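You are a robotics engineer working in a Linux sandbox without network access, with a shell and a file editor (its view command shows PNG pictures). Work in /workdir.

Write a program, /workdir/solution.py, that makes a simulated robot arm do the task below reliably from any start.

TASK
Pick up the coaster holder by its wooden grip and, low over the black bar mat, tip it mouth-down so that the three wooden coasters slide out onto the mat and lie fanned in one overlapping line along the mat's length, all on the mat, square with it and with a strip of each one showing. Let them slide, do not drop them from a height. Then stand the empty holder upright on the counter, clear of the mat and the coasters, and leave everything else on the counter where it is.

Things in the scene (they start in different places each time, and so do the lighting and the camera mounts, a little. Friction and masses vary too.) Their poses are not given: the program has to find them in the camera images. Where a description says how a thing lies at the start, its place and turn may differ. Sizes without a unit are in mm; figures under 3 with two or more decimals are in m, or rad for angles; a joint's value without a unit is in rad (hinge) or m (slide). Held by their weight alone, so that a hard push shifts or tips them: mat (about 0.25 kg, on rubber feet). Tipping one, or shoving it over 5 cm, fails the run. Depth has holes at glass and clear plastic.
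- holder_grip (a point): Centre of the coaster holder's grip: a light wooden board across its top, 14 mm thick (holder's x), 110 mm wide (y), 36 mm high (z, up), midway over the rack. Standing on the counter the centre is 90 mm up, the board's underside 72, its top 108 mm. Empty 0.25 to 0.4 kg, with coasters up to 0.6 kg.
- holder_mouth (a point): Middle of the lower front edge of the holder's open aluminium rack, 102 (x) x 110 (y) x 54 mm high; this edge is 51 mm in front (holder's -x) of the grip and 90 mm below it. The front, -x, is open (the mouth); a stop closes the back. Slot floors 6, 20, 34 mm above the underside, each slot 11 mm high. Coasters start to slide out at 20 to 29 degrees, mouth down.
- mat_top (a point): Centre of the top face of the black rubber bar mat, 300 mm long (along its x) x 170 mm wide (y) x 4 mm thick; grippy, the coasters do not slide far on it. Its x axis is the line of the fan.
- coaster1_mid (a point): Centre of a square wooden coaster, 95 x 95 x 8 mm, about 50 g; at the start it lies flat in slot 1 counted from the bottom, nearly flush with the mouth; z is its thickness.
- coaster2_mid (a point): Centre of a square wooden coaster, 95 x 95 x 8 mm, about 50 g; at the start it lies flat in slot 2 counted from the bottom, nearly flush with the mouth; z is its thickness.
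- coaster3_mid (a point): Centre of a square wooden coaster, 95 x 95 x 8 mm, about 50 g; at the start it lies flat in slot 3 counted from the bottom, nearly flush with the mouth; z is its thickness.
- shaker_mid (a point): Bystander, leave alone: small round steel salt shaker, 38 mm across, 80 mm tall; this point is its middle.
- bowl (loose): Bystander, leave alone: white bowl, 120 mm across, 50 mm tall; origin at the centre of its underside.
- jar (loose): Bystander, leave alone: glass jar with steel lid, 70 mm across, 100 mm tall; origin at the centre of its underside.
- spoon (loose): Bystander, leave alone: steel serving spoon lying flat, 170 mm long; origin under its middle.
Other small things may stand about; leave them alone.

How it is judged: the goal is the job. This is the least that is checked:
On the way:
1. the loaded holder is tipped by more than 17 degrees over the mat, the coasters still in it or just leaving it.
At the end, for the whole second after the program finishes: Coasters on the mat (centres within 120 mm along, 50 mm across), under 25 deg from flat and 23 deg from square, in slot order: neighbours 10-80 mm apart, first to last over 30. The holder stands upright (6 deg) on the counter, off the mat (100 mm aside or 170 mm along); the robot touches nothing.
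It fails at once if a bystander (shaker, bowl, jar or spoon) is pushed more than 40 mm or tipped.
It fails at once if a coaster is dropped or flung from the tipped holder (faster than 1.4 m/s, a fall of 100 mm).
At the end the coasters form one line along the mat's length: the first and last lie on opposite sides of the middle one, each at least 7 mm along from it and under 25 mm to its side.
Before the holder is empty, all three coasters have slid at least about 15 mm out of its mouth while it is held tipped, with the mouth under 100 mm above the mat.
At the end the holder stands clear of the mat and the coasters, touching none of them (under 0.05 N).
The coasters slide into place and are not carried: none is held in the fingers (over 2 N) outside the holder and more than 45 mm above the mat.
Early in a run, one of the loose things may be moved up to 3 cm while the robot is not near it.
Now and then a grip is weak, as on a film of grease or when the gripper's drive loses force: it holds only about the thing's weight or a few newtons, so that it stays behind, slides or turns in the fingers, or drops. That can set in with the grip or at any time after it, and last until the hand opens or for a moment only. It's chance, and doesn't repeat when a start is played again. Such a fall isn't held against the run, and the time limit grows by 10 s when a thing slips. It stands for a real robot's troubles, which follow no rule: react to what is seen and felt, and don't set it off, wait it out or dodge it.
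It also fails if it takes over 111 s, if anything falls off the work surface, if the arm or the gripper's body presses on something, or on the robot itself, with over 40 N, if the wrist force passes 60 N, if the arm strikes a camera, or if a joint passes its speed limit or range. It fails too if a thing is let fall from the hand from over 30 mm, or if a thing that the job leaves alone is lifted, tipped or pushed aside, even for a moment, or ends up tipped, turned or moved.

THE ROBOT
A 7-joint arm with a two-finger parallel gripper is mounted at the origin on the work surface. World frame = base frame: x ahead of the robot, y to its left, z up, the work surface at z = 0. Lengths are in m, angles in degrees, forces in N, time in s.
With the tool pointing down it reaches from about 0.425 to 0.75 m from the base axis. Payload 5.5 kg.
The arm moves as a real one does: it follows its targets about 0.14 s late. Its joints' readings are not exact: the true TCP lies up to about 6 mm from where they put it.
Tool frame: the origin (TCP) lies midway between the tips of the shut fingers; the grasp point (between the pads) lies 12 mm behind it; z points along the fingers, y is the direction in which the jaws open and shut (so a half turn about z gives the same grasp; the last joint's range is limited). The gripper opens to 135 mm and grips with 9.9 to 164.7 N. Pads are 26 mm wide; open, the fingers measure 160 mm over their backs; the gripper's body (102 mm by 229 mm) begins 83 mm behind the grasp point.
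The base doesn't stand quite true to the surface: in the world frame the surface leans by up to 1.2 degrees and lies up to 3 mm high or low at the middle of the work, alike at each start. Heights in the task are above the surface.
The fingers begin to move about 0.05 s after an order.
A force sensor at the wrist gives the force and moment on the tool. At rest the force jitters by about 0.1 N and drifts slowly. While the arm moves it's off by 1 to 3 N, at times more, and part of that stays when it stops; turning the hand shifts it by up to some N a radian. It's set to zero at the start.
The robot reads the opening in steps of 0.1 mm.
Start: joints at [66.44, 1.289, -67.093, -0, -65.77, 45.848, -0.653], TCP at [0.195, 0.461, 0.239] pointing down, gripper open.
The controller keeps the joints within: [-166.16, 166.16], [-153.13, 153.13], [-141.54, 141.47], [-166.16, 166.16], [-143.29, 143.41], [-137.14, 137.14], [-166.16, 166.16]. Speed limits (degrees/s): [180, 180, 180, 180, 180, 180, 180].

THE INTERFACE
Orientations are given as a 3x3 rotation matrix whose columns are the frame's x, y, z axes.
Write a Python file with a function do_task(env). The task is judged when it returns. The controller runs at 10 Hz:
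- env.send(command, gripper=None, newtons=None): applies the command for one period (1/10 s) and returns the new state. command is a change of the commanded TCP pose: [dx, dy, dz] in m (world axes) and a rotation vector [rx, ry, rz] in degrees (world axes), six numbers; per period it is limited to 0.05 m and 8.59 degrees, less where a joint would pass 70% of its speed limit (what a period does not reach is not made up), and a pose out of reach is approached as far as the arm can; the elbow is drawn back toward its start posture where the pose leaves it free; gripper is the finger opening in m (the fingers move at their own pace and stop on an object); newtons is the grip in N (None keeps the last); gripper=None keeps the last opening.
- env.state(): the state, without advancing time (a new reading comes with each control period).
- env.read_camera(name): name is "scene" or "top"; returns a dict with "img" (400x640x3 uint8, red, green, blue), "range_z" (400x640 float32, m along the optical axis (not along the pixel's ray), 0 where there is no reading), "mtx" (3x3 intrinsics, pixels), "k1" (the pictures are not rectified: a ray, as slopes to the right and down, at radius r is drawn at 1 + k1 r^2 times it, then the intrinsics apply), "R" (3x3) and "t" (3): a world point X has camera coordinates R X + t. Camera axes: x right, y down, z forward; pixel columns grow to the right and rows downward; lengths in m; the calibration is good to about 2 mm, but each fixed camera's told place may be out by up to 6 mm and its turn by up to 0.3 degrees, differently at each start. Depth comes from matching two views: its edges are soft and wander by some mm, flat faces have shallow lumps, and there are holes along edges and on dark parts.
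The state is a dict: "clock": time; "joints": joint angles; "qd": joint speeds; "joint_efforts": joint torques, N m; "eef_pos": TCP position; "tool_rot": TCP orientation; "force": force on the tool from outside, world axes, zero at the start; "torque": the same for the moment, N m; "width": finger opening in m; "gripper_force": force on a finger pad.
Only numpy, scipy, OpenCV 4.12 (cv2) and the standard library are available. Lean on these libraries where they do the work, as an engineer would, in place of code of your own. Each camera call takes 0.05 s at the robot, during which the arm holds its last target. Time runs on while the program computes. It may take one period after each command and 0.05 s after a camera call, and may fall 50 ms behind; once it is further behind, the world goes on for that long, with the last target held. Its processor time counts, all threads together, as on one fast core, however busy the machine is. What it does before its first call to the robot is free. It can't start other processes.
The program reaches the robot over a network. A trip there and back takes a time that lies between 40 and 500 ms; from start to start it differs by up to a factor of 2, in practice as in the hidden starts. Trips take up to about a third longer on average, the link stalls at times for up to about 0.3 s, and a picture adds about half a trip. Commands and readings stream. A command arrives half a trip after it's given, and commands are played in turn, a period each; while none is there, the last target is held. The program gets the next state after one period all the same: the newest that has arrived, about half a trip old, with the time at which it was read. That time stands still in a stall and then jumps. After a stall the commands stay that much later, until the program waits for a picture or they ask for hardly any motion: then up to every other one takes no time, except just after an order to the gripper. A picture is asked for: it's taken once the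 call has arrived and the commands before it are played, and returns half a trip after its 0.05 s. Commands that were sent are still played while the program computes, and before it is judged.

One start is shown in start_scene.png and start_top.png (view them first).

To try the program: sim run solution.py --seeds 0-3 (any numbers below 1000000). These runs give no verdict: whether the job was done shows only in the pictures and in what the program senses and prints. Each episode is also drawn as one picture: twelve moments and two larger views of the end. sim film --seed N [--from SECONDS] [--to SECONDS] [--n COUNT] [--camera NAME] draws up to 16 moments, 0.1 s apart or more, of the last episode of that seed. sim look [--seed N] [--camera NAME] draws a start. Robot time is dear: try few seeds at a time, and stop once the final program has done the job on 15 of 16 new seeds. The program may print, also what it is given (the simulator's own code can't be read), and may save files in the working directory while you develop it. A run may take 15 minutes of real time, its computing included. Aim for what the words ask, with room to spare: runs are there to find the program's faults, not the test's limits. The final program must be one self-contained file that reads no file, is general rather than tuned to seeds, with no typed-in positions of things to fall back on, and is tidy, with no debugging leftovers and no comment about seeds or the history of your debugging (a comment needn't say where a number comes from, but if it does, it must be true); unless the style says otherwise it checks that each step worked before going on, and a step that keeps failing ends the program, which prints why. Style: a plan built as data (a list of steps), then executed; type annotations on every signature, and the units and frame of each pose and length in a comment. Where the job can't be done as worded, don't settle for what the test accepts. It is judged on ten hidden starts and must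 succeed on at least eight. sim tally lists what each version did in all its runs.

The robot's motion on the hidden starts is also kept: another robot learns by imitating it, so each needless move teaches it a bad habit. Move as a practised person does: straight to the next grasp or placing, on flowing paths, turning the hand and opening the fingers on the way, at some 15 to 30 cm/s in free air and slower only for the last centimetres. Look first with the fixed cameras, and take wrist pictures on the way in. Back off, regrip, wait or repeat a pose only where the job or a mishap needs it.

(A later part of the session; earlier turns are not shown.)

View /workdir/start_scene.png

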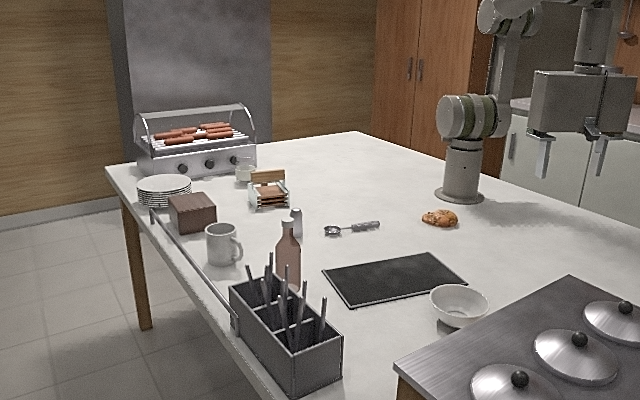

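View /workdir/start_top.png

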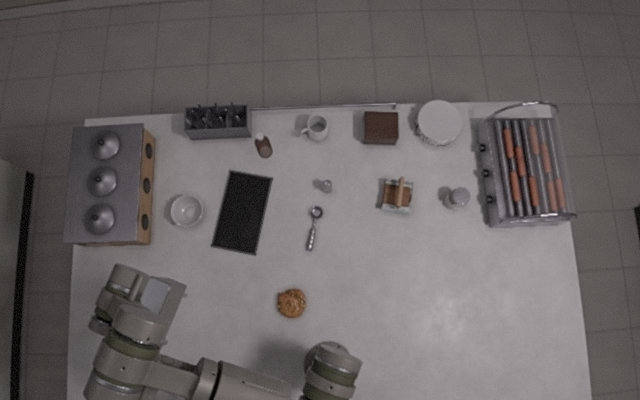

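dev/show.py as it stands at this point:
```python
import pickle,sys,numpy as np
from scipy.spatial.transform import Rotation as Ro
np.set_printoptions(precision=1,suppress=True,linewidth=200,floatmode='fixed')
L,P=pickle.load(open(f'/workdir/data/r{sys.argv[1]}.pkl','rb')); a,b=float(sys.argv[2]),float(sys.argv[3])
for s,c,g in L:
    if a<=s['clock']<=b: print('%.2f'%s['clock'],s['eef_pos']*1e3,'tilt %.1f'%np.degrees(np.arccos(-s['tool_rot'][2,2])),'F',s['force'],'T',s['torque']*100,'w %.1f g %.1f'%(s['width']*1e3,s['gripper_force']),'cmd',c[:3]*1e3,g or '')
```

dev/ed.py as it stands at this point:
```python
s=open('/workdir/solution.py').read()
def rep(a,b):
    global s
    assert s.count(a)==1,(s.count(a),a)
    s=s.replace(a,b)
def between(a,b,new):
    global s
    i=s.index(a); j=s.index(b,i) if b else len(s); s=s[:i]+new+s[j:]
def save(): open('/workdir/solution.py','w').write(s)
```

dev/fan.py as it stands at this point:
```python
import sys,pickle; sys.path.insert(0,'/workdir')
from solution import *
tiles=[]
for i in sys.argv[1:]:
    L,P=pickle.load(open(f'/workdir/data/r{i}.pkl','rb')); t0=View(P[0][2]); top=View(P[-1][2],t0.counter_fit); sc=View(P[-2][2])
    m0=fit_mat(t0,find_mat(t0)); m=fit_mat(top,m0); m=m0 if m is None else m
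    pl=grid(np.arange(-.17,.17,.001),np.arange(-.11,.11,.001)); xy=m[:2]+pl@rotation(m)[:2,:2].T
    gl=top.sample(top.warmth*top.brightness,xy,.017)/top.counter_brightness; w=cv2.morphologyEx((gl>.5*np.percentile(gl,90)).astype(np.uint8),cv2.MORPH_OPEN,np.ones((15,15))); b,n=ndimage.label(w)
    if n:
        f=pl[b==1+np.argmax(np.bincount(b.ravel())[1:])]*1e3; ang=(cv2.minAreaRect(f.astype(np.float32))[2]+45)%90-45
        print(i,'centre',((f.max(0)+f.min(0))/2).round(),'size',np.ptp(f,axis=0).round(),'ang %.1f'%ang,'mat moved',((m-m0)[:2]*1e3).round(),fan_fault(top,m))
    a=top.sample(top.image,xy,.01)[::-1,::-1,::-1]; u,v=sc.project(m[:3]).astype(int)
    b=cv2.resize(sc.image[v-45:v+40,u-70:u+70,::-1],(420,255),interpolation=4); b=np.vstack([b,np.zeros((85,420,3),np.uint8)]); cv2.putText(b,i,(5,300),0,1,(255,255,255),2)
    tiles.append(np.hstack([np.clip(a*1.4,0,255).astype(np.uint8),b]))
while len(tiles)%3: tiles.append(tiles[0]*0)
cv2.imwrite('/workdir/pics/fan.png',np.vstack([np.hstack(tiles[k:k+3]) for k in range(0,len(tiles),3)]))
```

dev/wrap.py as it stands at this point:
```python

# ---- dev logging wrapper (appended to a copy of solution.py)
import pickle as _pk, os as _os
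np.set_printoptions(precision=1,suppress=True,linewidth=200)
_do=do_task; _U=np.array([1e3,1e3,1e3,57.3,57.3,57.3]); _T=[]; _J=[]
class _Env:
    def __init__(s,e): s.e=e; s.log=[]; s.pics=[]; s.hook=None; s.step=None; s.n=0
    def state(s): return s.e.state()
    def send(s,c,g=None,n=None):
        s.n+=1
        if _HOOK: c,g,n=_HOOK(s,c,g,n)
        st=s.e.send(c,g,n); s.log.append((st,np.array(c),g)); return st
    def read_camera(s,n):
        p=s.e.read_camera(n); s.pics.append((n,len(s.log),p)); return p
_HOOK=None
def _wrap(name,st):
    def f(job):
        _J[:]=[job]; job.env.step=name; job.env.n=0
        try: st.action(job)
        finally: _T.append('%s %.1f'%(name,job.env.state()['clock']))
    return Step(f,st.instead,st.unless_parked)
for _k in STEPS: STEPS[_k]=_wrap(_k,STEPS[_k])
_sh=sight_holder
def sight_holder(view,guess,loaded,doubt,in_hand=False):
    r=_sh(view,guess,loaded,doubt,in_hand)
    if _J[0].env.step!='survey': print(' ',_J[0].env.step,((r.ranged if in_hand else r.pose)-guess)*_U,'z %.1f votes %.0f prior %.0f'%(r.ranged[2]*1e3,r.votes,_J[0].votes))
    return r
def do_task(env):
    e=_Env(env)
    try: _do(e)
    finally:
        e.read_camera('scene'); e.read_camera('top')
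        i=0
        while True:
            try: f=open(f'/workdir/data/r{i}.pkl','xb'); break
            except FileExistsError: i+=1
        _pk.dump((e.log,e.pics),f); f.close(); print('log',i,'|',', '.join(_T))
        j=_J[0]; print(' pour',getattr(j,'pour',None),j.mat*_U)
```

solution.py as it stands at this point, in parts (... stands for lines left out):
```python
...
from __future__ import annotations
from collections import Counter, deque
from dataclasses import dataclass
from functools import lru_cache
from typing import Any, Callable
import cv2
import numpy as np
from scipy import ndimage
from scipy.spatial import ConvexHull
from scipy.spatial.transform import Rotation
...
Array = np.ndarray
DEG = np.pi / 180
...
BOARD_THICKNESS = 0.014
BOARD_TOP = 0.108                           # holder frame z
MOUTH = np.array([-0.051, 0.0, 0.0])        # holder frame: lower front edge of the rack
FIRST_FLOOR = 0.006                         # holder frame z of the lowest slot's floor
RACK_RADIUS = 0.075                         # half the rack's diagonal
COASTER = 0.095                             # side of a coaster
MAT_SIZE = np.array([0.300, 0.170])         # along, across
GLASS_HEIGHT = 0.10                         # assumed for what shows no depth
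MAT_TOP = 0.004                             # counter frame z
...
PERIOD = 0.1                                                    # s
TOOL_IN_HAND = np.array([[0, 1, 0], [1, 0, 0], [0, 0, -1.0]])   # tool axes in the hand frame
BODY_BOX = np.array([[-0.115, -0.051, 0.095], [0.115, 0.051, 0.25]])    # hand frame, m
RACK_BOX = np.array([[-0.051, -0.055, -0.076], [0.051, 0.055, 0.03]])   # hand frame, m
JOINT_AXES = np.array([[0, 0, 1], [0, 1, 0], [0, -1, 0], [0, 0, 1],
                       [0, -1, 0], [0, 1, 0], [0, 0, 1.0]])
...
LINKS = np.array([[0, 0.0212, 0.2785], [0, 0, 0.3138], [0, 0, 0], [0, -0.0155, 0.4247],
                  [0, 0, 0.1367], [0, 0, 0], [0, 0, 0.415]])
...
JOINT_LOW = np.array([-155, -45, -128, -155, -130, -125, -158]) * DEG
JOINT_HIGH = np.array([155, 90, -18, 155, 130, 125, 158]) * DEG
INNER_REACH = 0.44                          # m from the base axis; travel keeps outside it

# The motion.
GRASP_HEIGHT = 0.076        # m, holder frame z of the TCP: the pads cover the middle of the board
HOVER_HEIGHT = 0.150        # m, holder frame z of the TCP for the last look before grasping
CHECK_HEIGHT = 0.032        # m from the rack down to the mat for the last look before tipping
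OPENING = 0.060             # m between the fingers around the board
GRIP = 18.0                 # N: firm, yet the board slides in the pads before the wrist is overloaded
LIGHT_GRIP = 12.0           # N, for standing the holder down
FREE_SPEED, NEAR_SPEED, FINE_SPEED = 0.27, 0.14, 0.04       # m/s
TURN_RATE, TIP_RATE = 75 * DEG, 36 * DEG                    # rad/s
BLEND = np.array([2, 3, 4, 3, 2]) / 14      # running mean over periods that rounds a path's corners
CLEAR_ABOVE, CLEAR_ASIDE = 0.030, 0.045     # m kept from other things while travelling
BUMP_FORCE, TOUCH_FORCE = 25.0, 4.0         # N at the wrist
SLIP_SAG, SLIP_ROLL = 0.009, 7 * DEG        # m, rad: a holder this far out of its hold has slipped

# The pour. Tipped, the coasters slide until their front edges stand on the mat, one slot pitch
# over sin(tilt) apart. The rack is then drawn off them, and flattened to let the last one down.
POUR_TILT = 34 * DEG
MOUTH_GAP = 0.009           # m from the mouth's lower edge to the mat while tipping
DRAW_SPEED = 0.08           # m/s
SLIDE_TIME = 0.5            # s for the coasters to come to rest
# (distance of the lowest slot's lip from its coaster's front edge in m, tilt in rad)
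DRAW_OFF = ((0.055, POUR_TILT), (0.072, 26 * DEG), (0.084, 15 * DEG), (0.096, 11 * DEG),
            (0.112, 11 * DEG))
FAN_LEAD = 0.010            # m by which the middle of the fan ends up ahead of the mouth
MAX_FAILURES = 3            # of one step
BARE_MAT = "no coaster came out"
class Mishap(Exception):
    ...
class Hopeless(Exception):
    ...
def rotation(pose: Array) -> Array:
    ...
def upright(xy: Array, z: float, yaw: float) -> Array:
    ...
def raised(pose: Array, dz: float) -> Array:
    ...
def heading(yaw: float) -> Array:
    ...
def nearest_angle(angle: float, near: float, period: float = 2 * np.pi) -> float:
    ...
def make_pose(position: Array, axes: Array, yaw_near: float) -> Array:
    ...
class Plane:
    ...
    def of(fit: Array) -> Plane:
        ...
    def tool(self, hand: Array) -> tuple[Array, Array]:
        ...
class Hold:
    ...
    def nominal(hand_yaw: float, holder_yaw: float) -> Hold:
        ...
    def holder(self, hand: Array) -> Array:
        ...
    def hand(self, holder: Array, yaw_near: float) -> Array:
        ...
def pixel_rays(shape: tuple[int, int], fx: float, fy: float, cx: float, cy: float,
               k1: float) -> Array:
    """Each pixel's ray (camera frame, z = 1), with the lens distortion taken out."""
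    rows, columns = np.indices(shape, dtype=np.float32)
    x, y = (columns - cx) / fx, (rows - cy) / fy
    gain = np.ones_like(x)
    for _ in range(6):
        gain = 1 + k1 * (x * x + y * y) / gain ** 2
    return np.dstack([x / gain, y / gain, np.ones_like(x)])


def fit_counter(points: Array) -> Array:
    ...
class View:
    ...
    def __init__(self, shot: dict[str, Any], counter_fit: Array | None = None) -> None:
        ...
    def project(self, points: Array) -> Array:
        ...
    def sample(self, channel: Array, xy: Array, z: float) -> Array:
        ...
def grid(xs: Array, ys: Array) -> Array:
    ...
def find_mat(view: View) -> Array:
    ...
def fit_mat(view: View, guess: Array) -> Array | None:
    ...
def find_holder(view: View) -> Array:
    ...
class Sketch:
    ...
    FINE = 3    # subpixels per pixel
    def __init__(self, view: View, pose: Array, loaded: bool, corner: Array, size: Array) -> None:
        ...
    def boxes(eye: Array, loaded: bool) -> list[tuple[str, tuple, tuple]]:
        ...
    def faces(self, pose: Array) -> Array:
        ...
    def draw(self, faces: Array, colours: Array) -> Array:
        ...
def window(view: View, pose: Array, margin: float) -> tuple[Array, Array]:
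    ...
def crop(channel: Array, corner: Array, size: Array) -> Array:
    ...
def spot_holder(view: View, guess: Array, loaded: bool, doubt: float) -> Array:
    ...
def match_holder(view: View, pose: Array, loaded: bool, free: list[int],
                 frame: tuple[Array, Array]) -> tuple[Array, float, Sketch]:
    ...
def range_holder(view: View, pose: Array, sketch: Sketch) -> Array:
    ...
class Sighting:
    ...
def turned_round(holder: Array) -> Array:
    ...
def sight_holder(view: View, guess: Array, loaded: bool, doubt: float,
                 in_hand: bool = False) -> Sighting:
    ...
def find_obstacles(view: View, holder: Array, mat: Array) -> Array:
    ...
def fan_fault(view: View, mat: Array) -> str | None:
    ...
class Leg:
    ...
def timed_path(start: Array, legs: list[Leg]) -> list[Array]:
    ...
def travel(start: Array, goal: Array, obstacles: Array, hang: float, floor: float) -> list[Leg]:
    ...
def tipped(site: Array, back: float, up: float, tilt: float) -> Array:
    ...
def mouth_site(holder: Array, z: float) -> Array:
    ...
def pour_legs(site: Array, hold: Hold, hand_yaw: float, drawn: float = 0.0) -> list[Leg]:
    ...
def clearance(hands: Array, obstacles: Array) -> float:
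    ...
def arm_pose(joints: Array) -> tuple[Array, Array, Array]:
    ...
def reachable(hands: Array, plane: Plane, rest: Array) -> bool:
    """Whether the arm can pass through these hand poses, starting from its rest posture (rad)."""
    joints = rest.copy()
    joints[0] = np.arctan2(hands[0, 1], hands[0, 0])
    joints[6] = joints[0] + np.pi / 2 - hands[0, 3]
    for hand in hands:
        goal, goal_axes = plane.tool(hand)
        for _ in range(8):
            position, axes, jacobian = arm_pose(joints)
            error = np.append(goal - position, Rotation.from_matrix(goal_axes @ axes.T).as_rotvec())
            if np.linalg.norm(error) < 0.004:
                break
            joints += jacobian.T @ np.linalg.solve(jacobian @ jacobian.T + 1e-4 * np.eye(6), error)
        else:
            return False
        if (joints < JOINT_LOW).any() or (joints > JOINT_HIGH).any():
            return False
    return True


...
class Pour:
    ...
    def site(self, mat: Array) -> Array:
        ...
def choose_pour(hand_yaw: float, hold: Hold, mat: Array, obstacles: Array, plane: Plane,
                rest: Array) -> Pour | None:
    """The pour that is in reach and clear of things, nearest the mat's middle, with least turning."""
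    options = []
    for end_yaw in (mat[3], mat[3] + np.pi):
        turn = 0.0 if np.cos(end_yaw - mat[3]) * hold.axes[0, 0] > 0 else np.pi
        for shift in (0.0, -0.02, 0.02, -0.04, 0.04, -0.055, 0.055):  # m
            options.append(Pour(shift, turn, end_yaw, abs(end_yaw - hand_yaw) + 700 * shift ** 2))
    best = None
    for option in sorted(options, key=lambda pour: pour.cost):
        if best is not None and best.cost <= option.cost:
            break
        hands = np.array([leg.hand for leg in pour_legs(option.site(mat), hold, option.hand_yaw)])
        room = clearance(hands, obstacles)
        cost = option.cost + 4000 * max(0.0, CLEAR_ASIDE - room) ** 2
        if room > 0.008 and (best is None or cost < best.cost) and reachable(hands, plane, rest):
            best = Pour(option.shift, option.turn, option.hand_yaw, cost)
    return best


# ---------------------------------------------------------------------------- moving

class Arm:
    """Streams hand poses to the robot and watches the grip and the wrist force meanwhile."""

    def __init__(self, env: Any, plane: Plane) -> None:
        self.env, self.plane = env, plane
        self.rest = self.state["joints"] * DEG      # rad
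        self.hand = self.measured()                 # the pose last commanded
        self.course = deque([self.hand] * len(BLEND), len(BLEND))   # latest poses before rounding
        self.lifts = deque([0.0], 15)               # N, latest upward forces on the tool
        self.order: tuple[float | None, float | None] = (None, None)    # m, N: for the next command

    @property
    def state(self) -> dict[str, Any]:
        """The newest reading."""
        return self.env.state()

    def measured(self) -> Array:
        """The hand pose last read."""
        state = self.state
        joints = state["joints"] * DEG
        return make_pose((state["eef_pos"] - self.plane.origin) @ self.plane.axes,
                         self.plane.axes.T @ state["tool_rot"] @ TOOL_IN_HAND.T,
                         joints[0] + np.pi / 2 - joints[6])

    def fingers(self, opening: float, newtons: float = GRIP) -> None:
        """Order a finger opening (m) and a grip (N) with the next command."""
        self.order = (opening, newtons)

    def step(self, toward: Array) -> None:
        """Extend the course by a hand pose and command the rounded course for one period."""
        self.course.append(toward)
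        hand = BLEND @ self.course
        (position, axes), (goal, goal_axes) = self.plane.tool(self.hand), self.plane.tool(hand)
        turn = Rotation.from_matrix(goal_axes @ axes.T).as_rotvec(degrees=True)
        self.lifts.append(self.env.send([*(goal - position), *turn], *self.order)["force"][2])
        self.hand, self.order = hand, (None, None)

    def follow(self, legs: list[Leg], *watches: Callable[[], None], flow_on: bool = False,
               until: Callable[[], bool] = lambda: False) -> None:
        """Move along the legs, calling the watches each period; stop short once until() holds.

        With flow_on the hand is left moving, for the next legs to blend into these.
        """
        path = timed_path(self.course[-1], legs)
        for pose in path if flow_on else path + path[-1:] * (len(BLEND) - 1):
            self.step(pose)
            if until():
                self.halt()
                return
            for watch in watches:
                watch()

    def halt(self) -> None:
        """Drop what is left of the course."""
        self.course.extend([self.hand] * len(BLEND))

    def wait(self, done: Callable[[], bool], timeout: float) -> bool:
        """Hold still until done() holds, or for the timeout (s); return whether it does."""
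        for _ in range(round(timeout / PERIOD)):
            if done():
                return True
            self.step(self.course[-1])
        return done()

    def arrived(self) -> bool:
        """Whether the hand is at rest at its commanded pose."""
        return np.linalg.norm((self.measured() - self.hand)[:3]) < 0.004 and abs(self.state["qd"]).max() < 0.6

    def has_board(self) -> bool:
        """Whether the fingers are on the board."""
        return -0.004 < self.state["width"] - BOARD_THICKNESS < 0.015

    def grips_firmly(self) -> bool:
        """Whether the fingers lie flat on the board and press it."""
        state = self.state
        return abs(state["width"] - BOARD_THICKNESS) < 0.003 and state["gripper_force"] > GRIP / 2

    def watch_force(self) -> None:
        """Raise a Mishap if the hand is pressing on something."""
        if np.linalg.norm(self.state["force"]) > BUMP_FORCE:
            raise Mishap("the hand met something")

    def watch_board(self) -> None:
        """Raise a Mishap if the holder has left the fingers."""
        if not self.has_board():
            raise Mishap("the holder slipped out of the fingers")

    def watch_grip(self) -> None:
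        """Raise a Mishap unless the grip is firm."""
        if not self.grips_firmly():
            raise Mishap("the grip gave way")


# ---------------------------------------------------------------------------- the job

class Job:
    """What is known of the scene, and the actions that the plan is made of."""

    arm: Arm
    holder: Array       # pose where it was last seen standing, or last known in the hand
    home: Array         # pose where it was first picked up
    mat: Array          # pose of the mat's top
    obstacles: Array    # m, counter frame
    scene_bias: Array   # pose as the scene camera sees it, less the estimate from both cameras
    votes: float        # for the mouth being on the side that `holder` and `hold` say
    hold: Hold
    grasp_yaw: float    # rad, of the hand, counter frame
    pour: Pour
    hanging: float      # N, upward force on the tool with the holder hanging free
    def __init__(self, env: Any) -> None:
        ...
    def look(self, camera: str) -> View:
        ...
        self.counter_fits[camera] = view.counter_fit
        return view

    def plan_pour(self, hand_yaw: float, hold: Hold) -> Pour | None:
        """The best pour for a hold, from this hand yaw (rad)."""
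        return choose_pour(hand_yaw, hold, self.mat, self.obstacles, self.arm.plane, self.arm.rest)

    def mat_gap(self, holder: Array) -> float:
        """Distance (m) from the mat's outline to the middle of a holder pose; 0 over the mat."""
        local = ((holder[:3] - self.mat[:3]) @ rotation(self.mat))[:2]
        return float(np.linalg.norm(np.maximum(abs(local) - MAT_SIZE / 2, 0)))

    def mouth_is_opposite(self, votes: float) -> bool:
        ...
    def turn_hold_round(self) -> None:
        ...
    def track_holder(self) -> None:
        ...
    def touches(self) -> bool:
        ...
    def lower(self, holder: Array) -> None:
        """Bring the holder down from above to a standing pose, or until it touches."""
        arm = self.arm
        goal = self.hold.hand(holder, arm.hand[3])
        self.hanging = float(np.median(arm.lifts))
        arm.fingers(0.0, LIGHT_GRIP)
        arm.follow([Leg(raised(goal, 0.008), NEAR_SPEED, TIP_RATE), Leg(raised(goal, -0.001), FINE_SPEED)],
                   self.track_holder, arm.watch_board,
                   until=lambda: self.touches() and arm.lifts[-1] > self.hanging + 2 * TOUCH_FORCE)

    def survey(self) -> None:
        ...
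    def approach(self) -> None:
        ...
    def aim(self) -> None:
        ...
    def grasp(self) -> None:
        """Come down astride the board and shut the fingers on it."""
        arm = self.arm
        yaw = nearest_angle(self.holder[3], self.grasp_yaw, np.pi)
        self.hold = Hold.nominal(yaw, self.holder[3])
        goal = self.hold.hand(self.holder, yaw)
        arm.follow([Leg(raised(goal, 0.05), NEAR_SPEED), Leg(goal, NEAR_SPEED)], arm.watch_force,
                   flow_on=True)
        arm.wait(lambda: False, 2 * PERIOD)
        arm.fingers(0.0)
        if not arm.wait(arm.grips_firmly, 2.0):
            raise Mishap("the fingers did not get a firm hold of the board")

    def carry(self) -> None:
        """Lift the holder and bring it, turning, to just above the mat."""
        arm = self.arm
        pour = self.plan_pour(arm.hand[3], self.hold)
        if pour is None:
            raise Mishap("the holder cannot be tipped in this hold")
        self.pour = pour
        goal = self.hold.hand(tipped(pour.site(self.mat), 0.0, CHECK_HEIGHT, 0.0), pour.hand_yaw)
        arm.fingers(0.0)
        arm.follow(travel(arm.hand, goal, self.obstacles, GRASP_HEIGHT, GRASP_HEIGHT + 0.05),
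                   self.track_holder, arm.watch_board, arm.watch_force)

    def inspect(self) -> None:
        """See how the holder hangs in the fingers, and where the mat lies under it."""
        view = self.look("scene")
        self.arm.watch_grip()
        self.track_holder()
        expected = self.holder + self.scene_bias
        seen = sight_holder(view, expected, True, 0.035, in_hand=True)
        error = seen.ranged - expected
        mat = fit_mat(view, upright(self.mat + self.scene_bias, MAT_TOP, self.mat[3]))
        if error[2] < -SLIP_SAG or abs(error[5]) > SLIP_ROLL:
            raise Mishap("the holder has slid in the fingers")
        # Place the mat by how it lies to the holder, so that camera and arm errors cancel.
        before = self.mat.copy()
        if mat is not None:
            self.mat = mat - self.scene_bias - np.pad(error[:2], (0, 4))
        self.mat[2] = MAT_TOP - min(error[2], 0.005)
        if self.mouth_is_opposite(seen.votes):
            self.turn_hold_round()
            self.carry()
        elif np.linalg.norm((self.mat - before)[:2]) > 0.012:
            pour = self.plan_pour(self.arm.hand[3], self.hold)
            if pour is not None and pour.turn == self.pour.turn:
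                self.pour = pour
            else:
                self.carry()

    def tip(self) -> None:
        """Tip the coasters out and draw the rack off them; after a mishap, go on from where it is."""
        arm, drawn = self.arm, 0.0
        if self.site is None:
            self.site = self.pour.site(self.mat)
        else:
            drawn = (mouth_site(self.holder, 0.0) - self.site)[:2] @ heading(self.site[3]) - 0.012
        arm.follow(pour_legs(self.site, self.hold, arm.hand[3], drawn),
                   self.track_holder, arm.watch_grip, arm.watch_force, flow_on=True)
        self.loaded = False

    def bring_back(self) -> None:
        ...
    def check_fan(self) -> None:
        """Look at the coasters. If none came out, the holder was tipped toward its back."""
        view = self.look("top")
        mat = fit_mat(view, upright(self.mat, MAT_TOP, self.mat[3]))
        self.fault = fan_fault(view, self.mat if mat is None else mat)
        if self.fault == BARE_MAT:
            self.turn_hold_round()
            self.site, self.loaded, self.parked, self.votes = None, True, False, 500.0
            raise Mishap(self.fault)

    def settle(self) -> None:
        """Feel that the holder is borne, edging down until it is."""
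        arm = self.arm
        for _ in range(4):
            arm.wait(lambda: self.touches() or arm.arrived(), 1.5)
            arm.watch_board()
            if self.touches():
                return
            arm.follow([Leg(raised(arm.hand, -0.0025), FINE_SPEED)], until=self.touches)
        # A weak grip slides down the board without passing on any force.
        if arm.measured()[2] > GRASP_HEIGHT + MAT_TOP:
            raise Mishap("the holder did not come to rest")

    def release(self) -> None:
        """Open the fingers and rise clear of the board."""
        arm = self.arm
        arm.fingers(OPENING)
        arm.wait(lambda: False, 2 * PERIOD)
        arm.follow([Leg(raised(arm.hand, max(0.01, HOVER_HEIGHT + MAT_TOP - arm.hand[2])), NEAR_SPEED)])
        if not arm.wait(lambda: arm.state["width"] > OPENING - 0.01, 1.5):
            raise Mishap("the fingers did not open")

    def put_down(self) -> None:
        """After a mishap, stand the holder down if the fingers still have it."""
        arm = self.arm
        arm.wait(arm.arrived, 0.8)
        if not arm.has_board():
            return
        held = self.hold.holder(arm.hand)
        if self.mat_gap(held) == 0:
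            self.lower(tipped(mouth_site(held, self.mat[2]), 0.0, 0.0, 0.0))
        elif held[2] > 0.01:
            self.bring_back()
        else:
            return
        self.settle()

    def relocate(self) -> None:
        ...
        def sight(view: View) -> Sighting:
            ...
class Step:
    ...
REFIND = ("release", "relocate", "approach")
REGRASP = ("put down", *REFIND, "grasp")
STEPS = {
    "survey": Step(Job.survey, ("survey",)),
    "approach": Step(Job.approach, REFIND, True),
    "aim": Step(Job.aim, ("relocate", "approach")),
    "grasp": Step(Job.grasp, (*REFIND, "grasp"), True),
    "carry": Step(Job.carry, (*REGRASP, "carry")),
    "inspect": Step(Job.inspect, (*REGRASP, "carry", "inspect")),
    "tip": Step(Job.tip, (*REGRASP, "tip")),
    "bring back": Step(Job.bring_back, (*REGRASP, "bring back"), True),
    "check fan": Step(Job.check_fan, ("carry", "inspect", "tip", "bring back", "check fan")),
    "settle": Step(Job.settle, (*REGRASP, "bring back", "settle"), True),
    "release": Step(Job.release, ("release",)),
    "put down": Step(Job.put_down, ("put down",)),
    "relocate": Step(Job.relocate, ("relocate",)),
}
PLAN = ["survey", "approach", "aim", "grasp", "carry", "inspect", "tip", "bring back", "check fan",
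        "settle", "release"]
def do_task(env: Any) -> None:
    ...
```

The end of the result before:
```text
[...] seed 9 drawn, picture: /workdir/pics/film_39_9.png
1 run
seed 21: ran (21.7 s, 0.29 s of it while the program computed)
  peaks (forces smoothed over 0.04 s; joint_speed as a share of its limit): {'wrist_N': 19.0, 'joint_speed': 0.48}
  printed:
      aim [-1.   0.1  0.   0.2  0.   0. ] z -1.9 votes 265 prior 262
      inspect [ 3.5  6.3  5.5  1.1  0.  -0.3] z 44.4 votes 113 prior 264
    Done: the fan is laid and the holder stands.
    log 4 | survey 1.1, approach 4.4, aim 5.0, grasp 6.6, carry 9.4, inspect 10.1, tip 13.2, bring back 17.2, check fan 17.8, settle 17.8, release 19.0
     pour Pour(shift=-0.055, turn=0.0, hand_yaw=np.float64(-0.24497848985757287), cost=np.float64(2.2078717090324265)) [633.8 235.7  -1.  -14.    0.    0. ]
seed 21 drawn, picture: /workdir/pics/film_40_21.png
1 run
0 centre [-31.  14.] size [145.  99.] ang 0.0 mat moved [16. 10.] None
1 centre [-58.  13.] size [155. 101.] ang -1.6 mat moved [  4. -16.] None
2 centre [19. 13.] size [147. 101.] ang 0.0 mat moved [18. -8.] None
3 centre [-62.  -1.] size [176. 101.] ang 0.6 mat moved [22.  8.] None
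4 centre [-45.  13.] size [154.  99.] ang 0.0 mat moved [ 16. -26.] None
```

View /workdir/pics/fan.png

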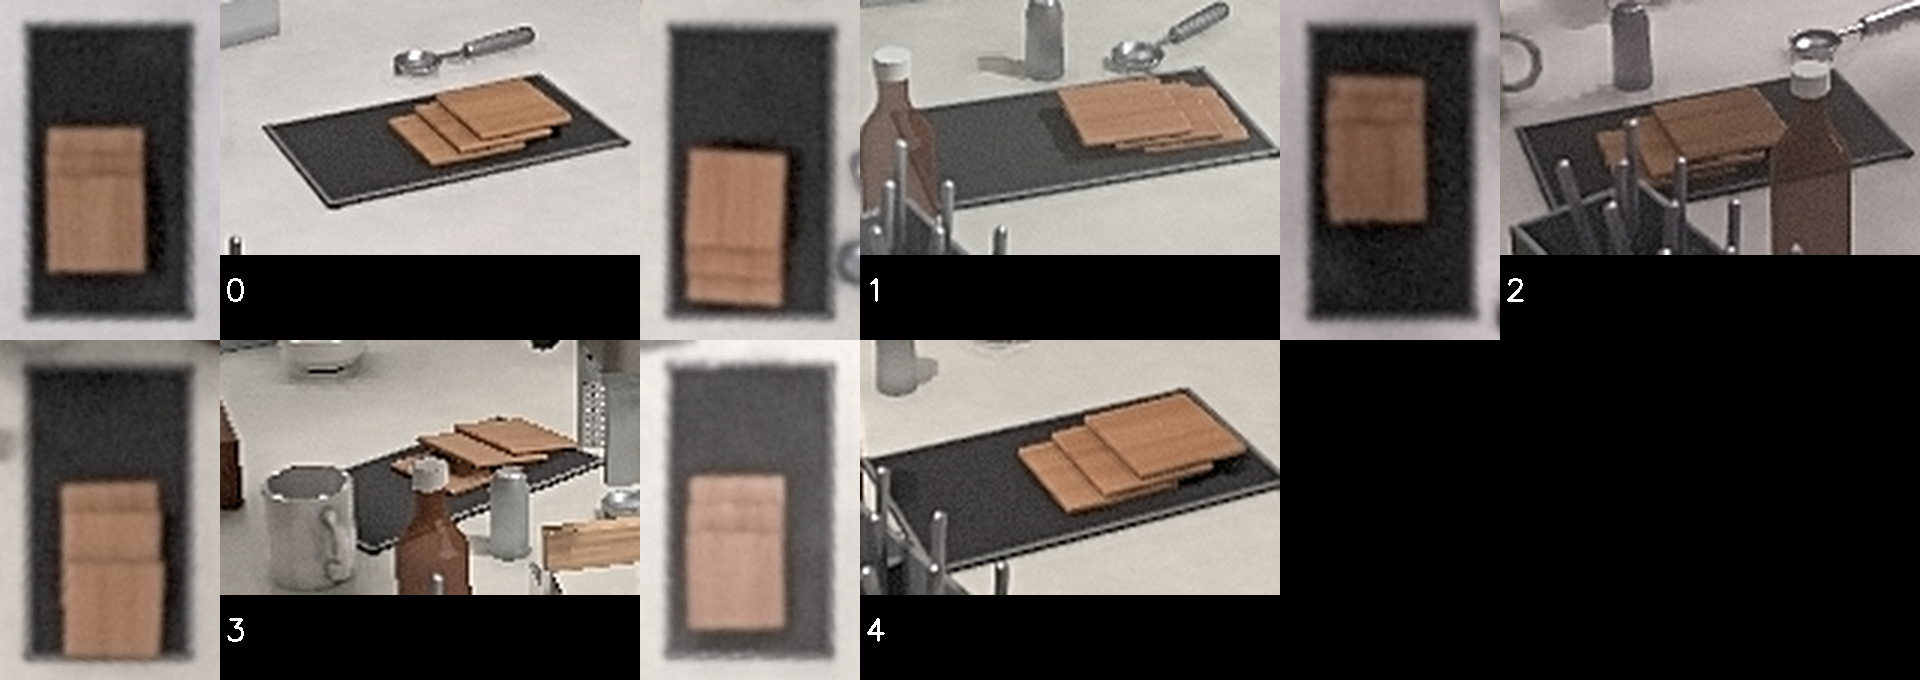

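```bash
cd /workdir; cat > dev/t5.py <<'E'
import sys,pickle; sys.path.insert(0,'/workdir')
from solution import *
np.set_printoptions(precision=1,suppress=True,linewidth=220);U=np.array([1e3,1e3,1e3,57.3,57.3,57.3]);rows=[]
for i in sys.argv[1:]:
    L,P=pickle.load(open(f'/workdir/data/r{i}.pkl','rb')); V={};m0=None;row=[]
    for n,k,p in P:
        v=View(p,V.get(n)); V[n]=v.counter_fit
        if m0 is None: m0=fit_mat(v,find_mat(v))
        m=fit_mat(v,m0); print(i,n,k,None if m is None else ((m-m0)*U)[[0,1,3]])
        u,w=v.project(m0[:3]).astype(int); row.append(cv2.resize(v.image[w-70:w+50,u-80:u+80,::-1],(272,204)))
    rows.append(np.hstack(row[:7]))
cv2.imwrite('/workdir/pics/z1.png',np.vstack(rows))
E
python3 dev/t5.py 0 1 2 3 4; python3 dev/show.py 3 13.8 16.2; sim film --seed 9 --from 0 --to 4.5 --n 16 --camera top
```

View /workdir/pics/z1.png

```text
0 top 0 [0. 0. 0.]
0 scene 0 [-12.   0.   0.]
0 scene 36 [ 4. 12.  0.]
0 scene 76 [ 4. 12.  0.]
0 top 165 [16. 10.  0.]
0 scene 165 [ 4. 12.  0.]
0 top 165 [16. 10.  0.]
1 top 0 [0. 0. 0.]
1 scene 0 [-10.   -2.   -0.8]
1 scene 35 [ -8.  -18.   -0.8]
1 scene 75 [ -8.  -18.   -0.8]
1 top 136 [  4. -16.   0.]
1 scene 148 [ -8.  -18.   -0.8]
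1 top 148 [  4. -16.   0.]
2 top 0 [0. 0. 0.]
2 scene 0 [4. 4. 0.]
2 scene 34 [22. -6.  0.]
2 scene 73 [24. -4.  0.]
2 top 163 [ 18. -10.   0.]
2 scene 177 [22. -6.  0.]
2 top 177 [18. -8.  0.]
3 top 0 [0. 0. 0.]
3 scene 0 [-8.   4.   0.8]
3 scene 25 [12. 10.  0.]
3 scene 68 None
3 top 132 [22.  8.  0.]
3 scene 144 None
3 top 144 [22.  8.  0.]
4 top 0 [0. 0. 0.]
4 scene 0 [-6. -6.  0.]
4 scene 33 [ 10. -32.   0.]
4 scene 76 [ 10. -32.   0.]
4 top 147 [ 16. -26.   0.]
4 scene 159 [ 10. -32.   0.]
4 top 159 [ 16. -26.   0.]
13.85 [691.1  97.8 198.9] tilt 2.7 F [-2.0 -1.1 -3.5] T [-7.5 11.1 -4.9] w 13.9 g 18.0 cmd [-1.2 12.7 -7.2] 
13.97 [688.3 128.4 199.7] tilt 1.7 F [-1.5 -1.4 -2.7] T [-1.9  6.9 -4.9] w 13.9 g 18.0 cmd [ -0.7   6.2 -10.5] 
14.07 [686.0 153.7 199.3] tilt 0.9 F [-2.8  0.3 -2.3] T [ 7.0  4.3 -4.0] w 13.9 g 18.0 cmd [ -0.3   1.5 -12.9] 
14.17 [683.9 176.0 197.0] tilt 0.4 F [-3.0 -0.6 -3.0] T [16.9  3.8 -3.4] w 13.9 g 18.0 cmd [ -0.1  -0.2 -13.7] 
14.26 [682.4 191.8 192.4] tilt 0.5 F [-3.2  0.4 -3.2] T [23.3  5.5 -3.2] w 13.9 g 18.0 cmd [ -0.1  -0.2 -13.7] 
14.37 [681.8 203.4 185.8] tilt 0.7 F [-0.2  0.7 -2.2] T [ 30.8 -24.6  -4.7] w 13.9 g 18.0 cmd [ -0.1  -0.2 -13.6] 
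14.47 [681.0 207.9 176.4] tilt 1.0 F [-2.3 -0.7 -2.3] T [13.1  3.9 -4.2] w 13.9 g 18.0 cmd [ -0.1  -0.2 -13.4] 
14.55 [682.1 209.4 163.4] tilt 1.0 F [-0.6 -0.4 -2.8] T [ 9.7 -3.5 -3.3] w 13.9 g 18.0 cmd [ -0.1  -0.2 -12.4] 
14.66 [682.4 209.6 144.8] tilt 1.1 F [-2.3 -1.0 -3.0] T [ 6.0 -1.7 -4.2] w 14.0 g 12.0 cmd [ -0.1  -0.1 -10.6] 
14.71 [682.4 209.6 136.5] tilt 1.2 F [-1.5 -1.8 -4.5] T [ 5.5 -2.4 -4.6] w 14.0 g 12.0 cmd [-0.1 -0.1 -8.2] 
14.88 [683.1 209.7 115.3] tilt 1.0 F [-1.9 -1.8 -2.1] T [ 5.0 -1.8 -3.8] w 14.0 g 12.0 cmd [-0.1 -0.1 -5.4] 
14.97 [683.0 209.7 104.7] tilt 0.9 F [-1.2 -0.7 -3.5] T [ 5.4 -2.7 -4.5] w 14.0 g 12.0 cmd [-0.0 -0.0 -3.0] 
15.01 [682.7 209.6  99.9] tilt 0.9 F [-1.2 -0.4 -3.5] T [ 4.2  1.3 -4.7] w 14.0 g 12.0 cmd [-0.0 -0.0 -1.3] 
15.18 [681.9 209.3  83.7] tilt 0.9 F [-1.5 -1.3 -3.4] T [ 5.0  0.7 -4.2] w 14.0 g 12.0 cmd [-0.0 -0.0 -0.5] 
15.78 [682.7 209.1  72.4] tilt 0.8 F [-6.5 -4.8 23.8] T [-107.6  120.7   -4.3] w 14.0 g 12.0 cmd [0.0 0.0 0.0] 0.06
15.88 [682.7 209.1  72.4] tilt 0.8 F [-6.4 -4.8 23.9] T [-107.5  120.8   -4.0] w 14.0 g 12.0 cmd [0.0 0.0 0.0] 
15.98 [682.7 209.1  72.4] tilt 0.8 F [-6.6 -4.7 25.1] T [-113.5  128.9   -2.8] w 14.0 g 18.0 cmd [0.0 0.0 1.9] 
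16.08 [683.0 209.3  71.1] tilt 0.8 F [-1.8 -0.7 -0.3] T [10.8 -3.8 -3.9] w 23.6 g 0.0 cmd [0.0 0.1 4.7] 
16.18 [682.9 209.2  70.8] tilt 0.8 F [-2.1 -1.3 -0.1] T [ 7.1  0.9 -4.7] w 42.4 g 0.0 cmd [0.1 0.1 8.5] 
picture: /workdir/pics/part_2_9.png
```

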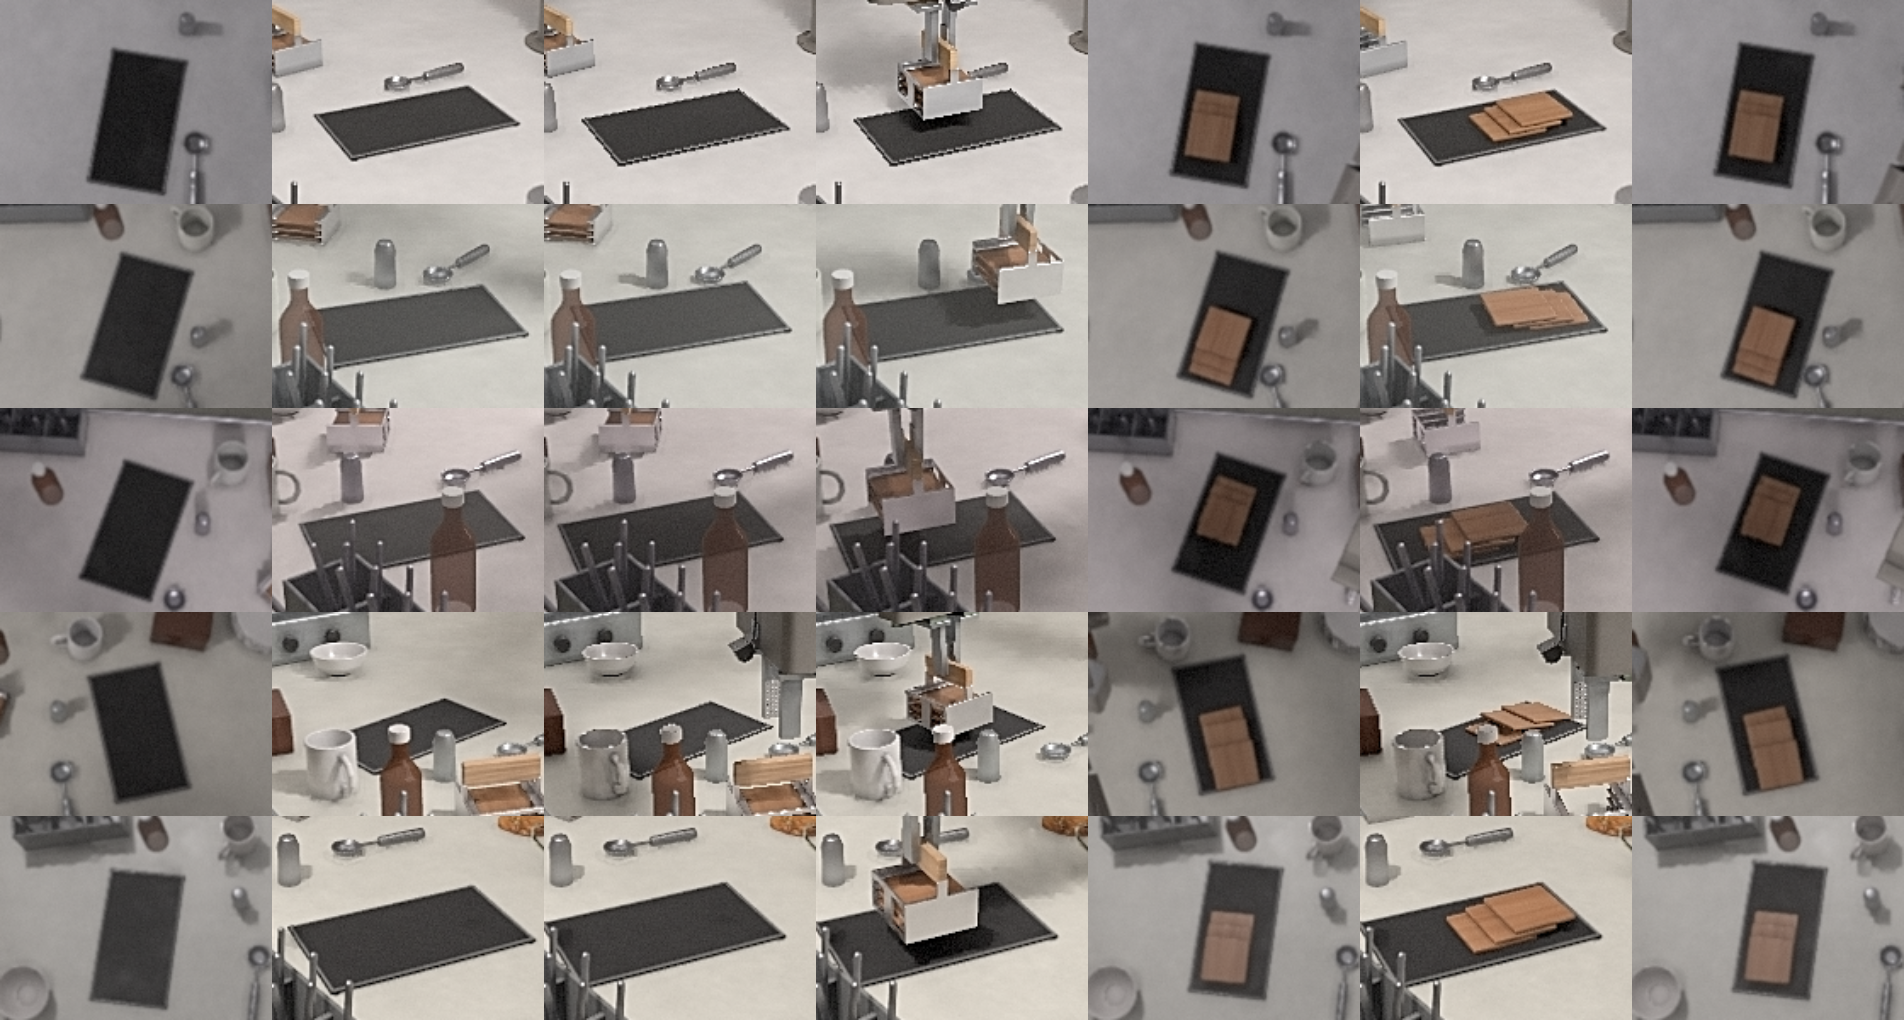

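```bash
cd /workdir/dev; python3 - <<'E'
from ed import *
rep("GRIP = 18.0","GRIP = 15.0"); rep("LIGHT_GRIP = 12.0","LIGHT_GRIP = 10.0"); rep("MOUTH_GAP = 0.009","MOUTH_GAP = 0.008")
rep("newtons: float = GRIP) -> None:\n        \"\"\"Order a finger opening (m) and a grip (N) with","newtons: float | None = None) -> None:\n        \"\"\"Order a finger opening (m), and a new grip (N) if given, with")
rep('''        arm.wait(lambda: False, 2 * PERIOD)
        arm.fingers(0.0)
        if not''','''        arm.pause(2)
        arm.fingers(0.0, GRIP)
        arm.pause(3)
        if self.site is None:
            self.update_mat(self.look("top"))       # while the fingers shut
        if not''')
rep('''        arm.fingers(0.0)
        arm.follow(travel''','''        arm.fingers(0.0, GRIP)
        arm.follow(travel''')
rep("        arm.wait(lambda: False, 2 * PERIOD)\n","        arm.pause(2)\n")
rep('''    def wait(self, done''','''    def pause(self, periods: int) -> None:
        """Add nothing to the course for some periods."""
        for _ in range(periods):
            self.step(self.course[-1])

    def wait(self, done''')
rep('''                return True
            self.step(self.course[-1])''','''                return True
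            self.pause(1)''')
rep('''    def mat_gap(''','''    def update_mat(self, top: View) -> None:
        """Follow the mat, which may have been moved, in a view from the top camera."""
        mat = fit_mat(top, upright(self.mat - self.scene_bias, MAT_TOP, self.mat[3]))
        if mat is not None:
            self.mat = mat + self.scene_bias

    def mat_gap(''')
between('        view = self.look("scene")\n        self.arm.watch_grip()','    def tip(','''        self.arm.pause(3)       # for the arm to catch up with its target
        view = self.look("scene")
        self.arm.watch_grip()
        self.track_holder()
        expected = self.holder + self.scene_bias
        seen = sight_holder(view, expected, True, 0.035, in_hand=True)
        error = seen.ranged - expected
        if error[2] < -SLIP_SAG or abs(error[5]) > SLIP_ROLL:
            raise Mishap("the holder has slid in the fingers")
        mat = fit_mat(view, upright(self.mat + self.scene_bias, MAT_TOP, self.mat[3]))
        moved = mat is not None and np.linalg.norm((mat - self.scene_bias - self.mat)[:2]) > 0.012
        if moved:
            self.mat = mat - self.scene_bias
        if self.mouth_is_opposite(seen.votes):
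            self.turn_hold_round()
            self.carry()
            error[:2] = 0.0
        elif moved:
            pour = self.plan_pour(self.arm.hand[3], self.hold)
            if pour is not None and pour.turn == self.pour.turn:
                self.pour = pour
            else:
                self.carry()
        self.miss = np.pad([*error[:2], min(error[2], 0.006)], (0, 3))

''')
rep("self.site = self.pour.site(self.mat)\n","self.site = self.pour.site(self.mat) - self.miss\n")
rep("    hanging: float ","    miss: Array         # pose of the holder as seen over the mat, less what the arm's readings say\n    hanging: float ")
rep('''        mat = fit_mat(view, upright(self.mat, MAT_TOP, self.mat[3]))
        self.fault = fan_fault(view, self.mat if mat is None else mat)''','''        self.update_mat(view)
        self.fault = fan_fault(view, self.mat - self.scene_bias)''')
rep("Leg(raised(goal, -0.001), FINE_SPEED)","Leg(goal, FINE_SPEED)")
rep("for _ in range(4):\n            arm.wait","for _ in range(6):\n            arm.wait"); rep("-0.0025","-0.0015")
rep("mouth_site(held, self.mat[2])","mouth_site(held, MAT_TOP)")
save()
E
sed -i "s/'z %.1f votes/'qd %.1f'%abs(_J[0].env.state()['qd']).max(),'z %.1f votes/" wrap.py
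cd ..; cat solution.py dev/wrap.py > dev/run.py; for s in 9 21 14 29 27 13; do sim run dev/run.py --seeds $s | grep -v '^1 run'; done; python3 dev/fan.py 5 6 7 8 9 10
```

View /workdir/pics/fan.png

```text
seed 9: ran (20.65 s, 0.17 s of it while the program computed)
  peaks (forces smoothed over 0.04 s; joint_speed as a share of its limit): {'wrist_N': 18.54, 'joint_speed': 0.32}
  printed:
      aim [ 0.1  0.6  0.  -0.2  0.   0. ] qd 3.2 z -0.8 votes 719 prior 971
      inspect [ 4.7  6.6 -2.3 -1.3  0.  -0. ] qd 0.2 z 35.6 votes 180 prior 845
    Finished, but a coaster hangs over the mat's edge.
    log 5 | survey 0.9, approach 3.4, aim 4.0, grasp 5.5, carry 8.3, inspect 9.2, tip 12.4, bring back 15.6, check fan 16.2, settle 17.0, release 18.2
     pour Pour(shift=-0.055, turn=0.0, hand_yaw=np.float64(0.16514872741851547), cost=np.float64(4.874965014065718)) [ 641.3 -133.6    4.     9.5    0.     0. ]
seed 9 drawn, picture: /workdir/pics/film_41_9.png
seed 21: ran (22.2 s, 0.25 s of it while the program computed)
  peaks (forces smoothed over 0.04 s; joint_speed as a share of its limit): {'wrist_N': 13.21, 'joint_speed': 0.5}
  printed:
      aim [-1.   0.1  0.   0.2  0.   0. ] qd 1.5 z -1.1 votes 259 prior 262
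      inspect [ 5.7 10.7  2.3 -0.6  0.  -0.8] qd 0.7 z 39.3 votes 68 prior 261
    Done: the fan is laid and the holder stands.
    log 6 | survey 1.0, approach 4.4, aim 5.0, grasp 6.7, carry 9.4, inspect 10.4, tip 13.7, bring back 17.7, check fan 18.3, settle 18.3, release 19.5
     pour Pour(shift=-0.055, turn=0.0, hand_yaw=np.float64(-0.24497848985757287), cost=np.float64(4.5081036081791135)) [639.3 240.    4.  -14.    0.    0. ]
seed 21 drawn, picture: /workdir/pics/film_42_21.png
seed 14: ran (19.42 s, 0.24 s of it while the program computed)
  peaks (forces smoothed over 0.04 s; joint_speed as a share of its limit): {'wrist_N': 14.63, 'joint_speed': 0.32}
  printed:
      aim [-0.  -0.   0.   0.2  0.   0. ] qd 2.9 z -0.8 votes 536 prior 548
      inspect [ 8.6 -0.2  0.3  3.8  0.  -2.3] qd 0.3 z 37.3 votes 213 prior 542
    Done: the fan is laid and the holder stands.
    log 7 | survey 0.9, approach 3.1, aim 3.5, grasp 5.1, carry 7.9, inspect 8.7, tip 11.9, bring back 15.4, check fan 15.8, settle 15.8, release 17.0
     pour Pour(shift=-0.055, turn=0.0, hand_yaw=np.float64(0.20062127182513825), cost=np.float64(5.35056447323973)) [ 655.4 -291.1    4.    12.3    0.     0. ]
seed 14 drawn, picture: /workdir/pics/film_43_14.png
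seed 29: ran (20.35 s, 0.21 s of it while the program computed)
  peaks (forces smoothed over 0.04 s; joint_speed as a share of its limit): {'wrist_N': 10.48, 'joint_speed': 0.3}
  printed:
      aim [ 0.1 -0.3  0.  -0.5  0.   0. ] qd 2.7 z 0.6 votes 380 prior 398
      inspect [ 6.2  8.6  1.1 -2.1  0.  -2.4] qd 0.4 z 39.2 votes 419 prior 389
    Done: the fan is laid and the holder stands.
    log 8 | survey 0.9, approach 4.4, aim 4.9, grasp 6.5, carry 9.2, inspect 10.1, tip 13.3, bring back 16.3, check fan 16.8, settle 16.8, release 18.0
     pour Pour(shift=0.0, turn=3.141592653589793, hand_yaw=np.float64(3.003586606195418), cost=np.float64(0.6702905996985495)) [440.4 197.7   4.   -7.9   0.    0. ]
seed 29 drawn, picture: /workdir/pics/film_44_29.png
seed 27: ran (18.98 s, 0.17 s of it while the program computed)
  peaks (forces smoothed over 0.04 s; joint_speed as a share of its limit): {'wrist_N': 8.99, 'joint_speed': 0.39}
  printed:
      aim [-0.4 -0.6  0.  -0.2  0.   0. ] qd 3.0 z 0.2 votes 392 prior 413
      inspect [ 6.9  3.6  1.4 -0.1  0.   0.6] qd 0.7 z 39.2 votes -14 prior 402
    Done: the fan is laid and the holder stands.
    log 9 | survey 0.8, approach 3.0, aim 3.4, grasp 4.9, carry 8.2, inspect 9.0, tip 12.2, bring back 15.1, check fan 15.6, settle 15.6, release 16.8
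     pour Pour(shift=0.0, turn=0.0, hand_yaw=np.float64(-0.11043650379872182), cost=np.float64(3.206218757472653)) [ 654.2 -157.9    4.    -5.5    0.     0. ]
seed 27 drawn, picture: /workdir/pics/film_45_27.png
seed 13: ran (20.39 s, 0.16 s of it while the program computed)
  peaks (forces smoothed over 0.04 s; joint_speed as a share of its limit): {'wrist_N': 16.32, 'joint_speed': 0.36}
  printed:
      aim [-0.  -0.5  0.  -0.3  0.   0. ] qd 2.5 z -0.9 votes 480 prior 530
      inspect [ 1.9 -6.5 -3.3  0.5  0.   1.3] qd 0.1 z 33.5 votes 72 prior 505
    Done: the fan is laid and the holder stands.
    log 10 | survey 0.9, approach 3.1, aim 3.6, grasp 5.2, carry 8.4, inspect 9.3, tip 12.5, bring back 16.1, check fan 16.7, settle 16.7, release 17.9
     pour Pour(shift=-0.04, turn=0.0, hand_yaw=np.float64(2.9962826514565473), cost=np.float64(1.2391330248457386)) [ 626.6 -310.4    4.    -8.3    0.     0. ]
seed 13 drawn, picture: /workdir/pics/film_46_13.png
5 centre [-75.  -4.] size [189. 102.] ang 1.5 mat moved [22.  8.] a coaster hangs over the mat's edge
6 centre [-43.   7.] size [154. 101.] ang -1.1 mat moved [ 16. -26.] None
7 centre [-46.   3.] size [144. 100.] ang 0.0 mat moved [22. -6.] None
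8 centre [4. 0.] size [181. 100.] ang 0.0 mat moved [-10.  28.] None
9 centre [-15.  -3.] size [187. 100.] ang 1.3 mat moved [ 12. -26.] None
10 centre [-30.   4.] size [144.  99.] ang 0.0 mat moved [ -8. -26.] None
```

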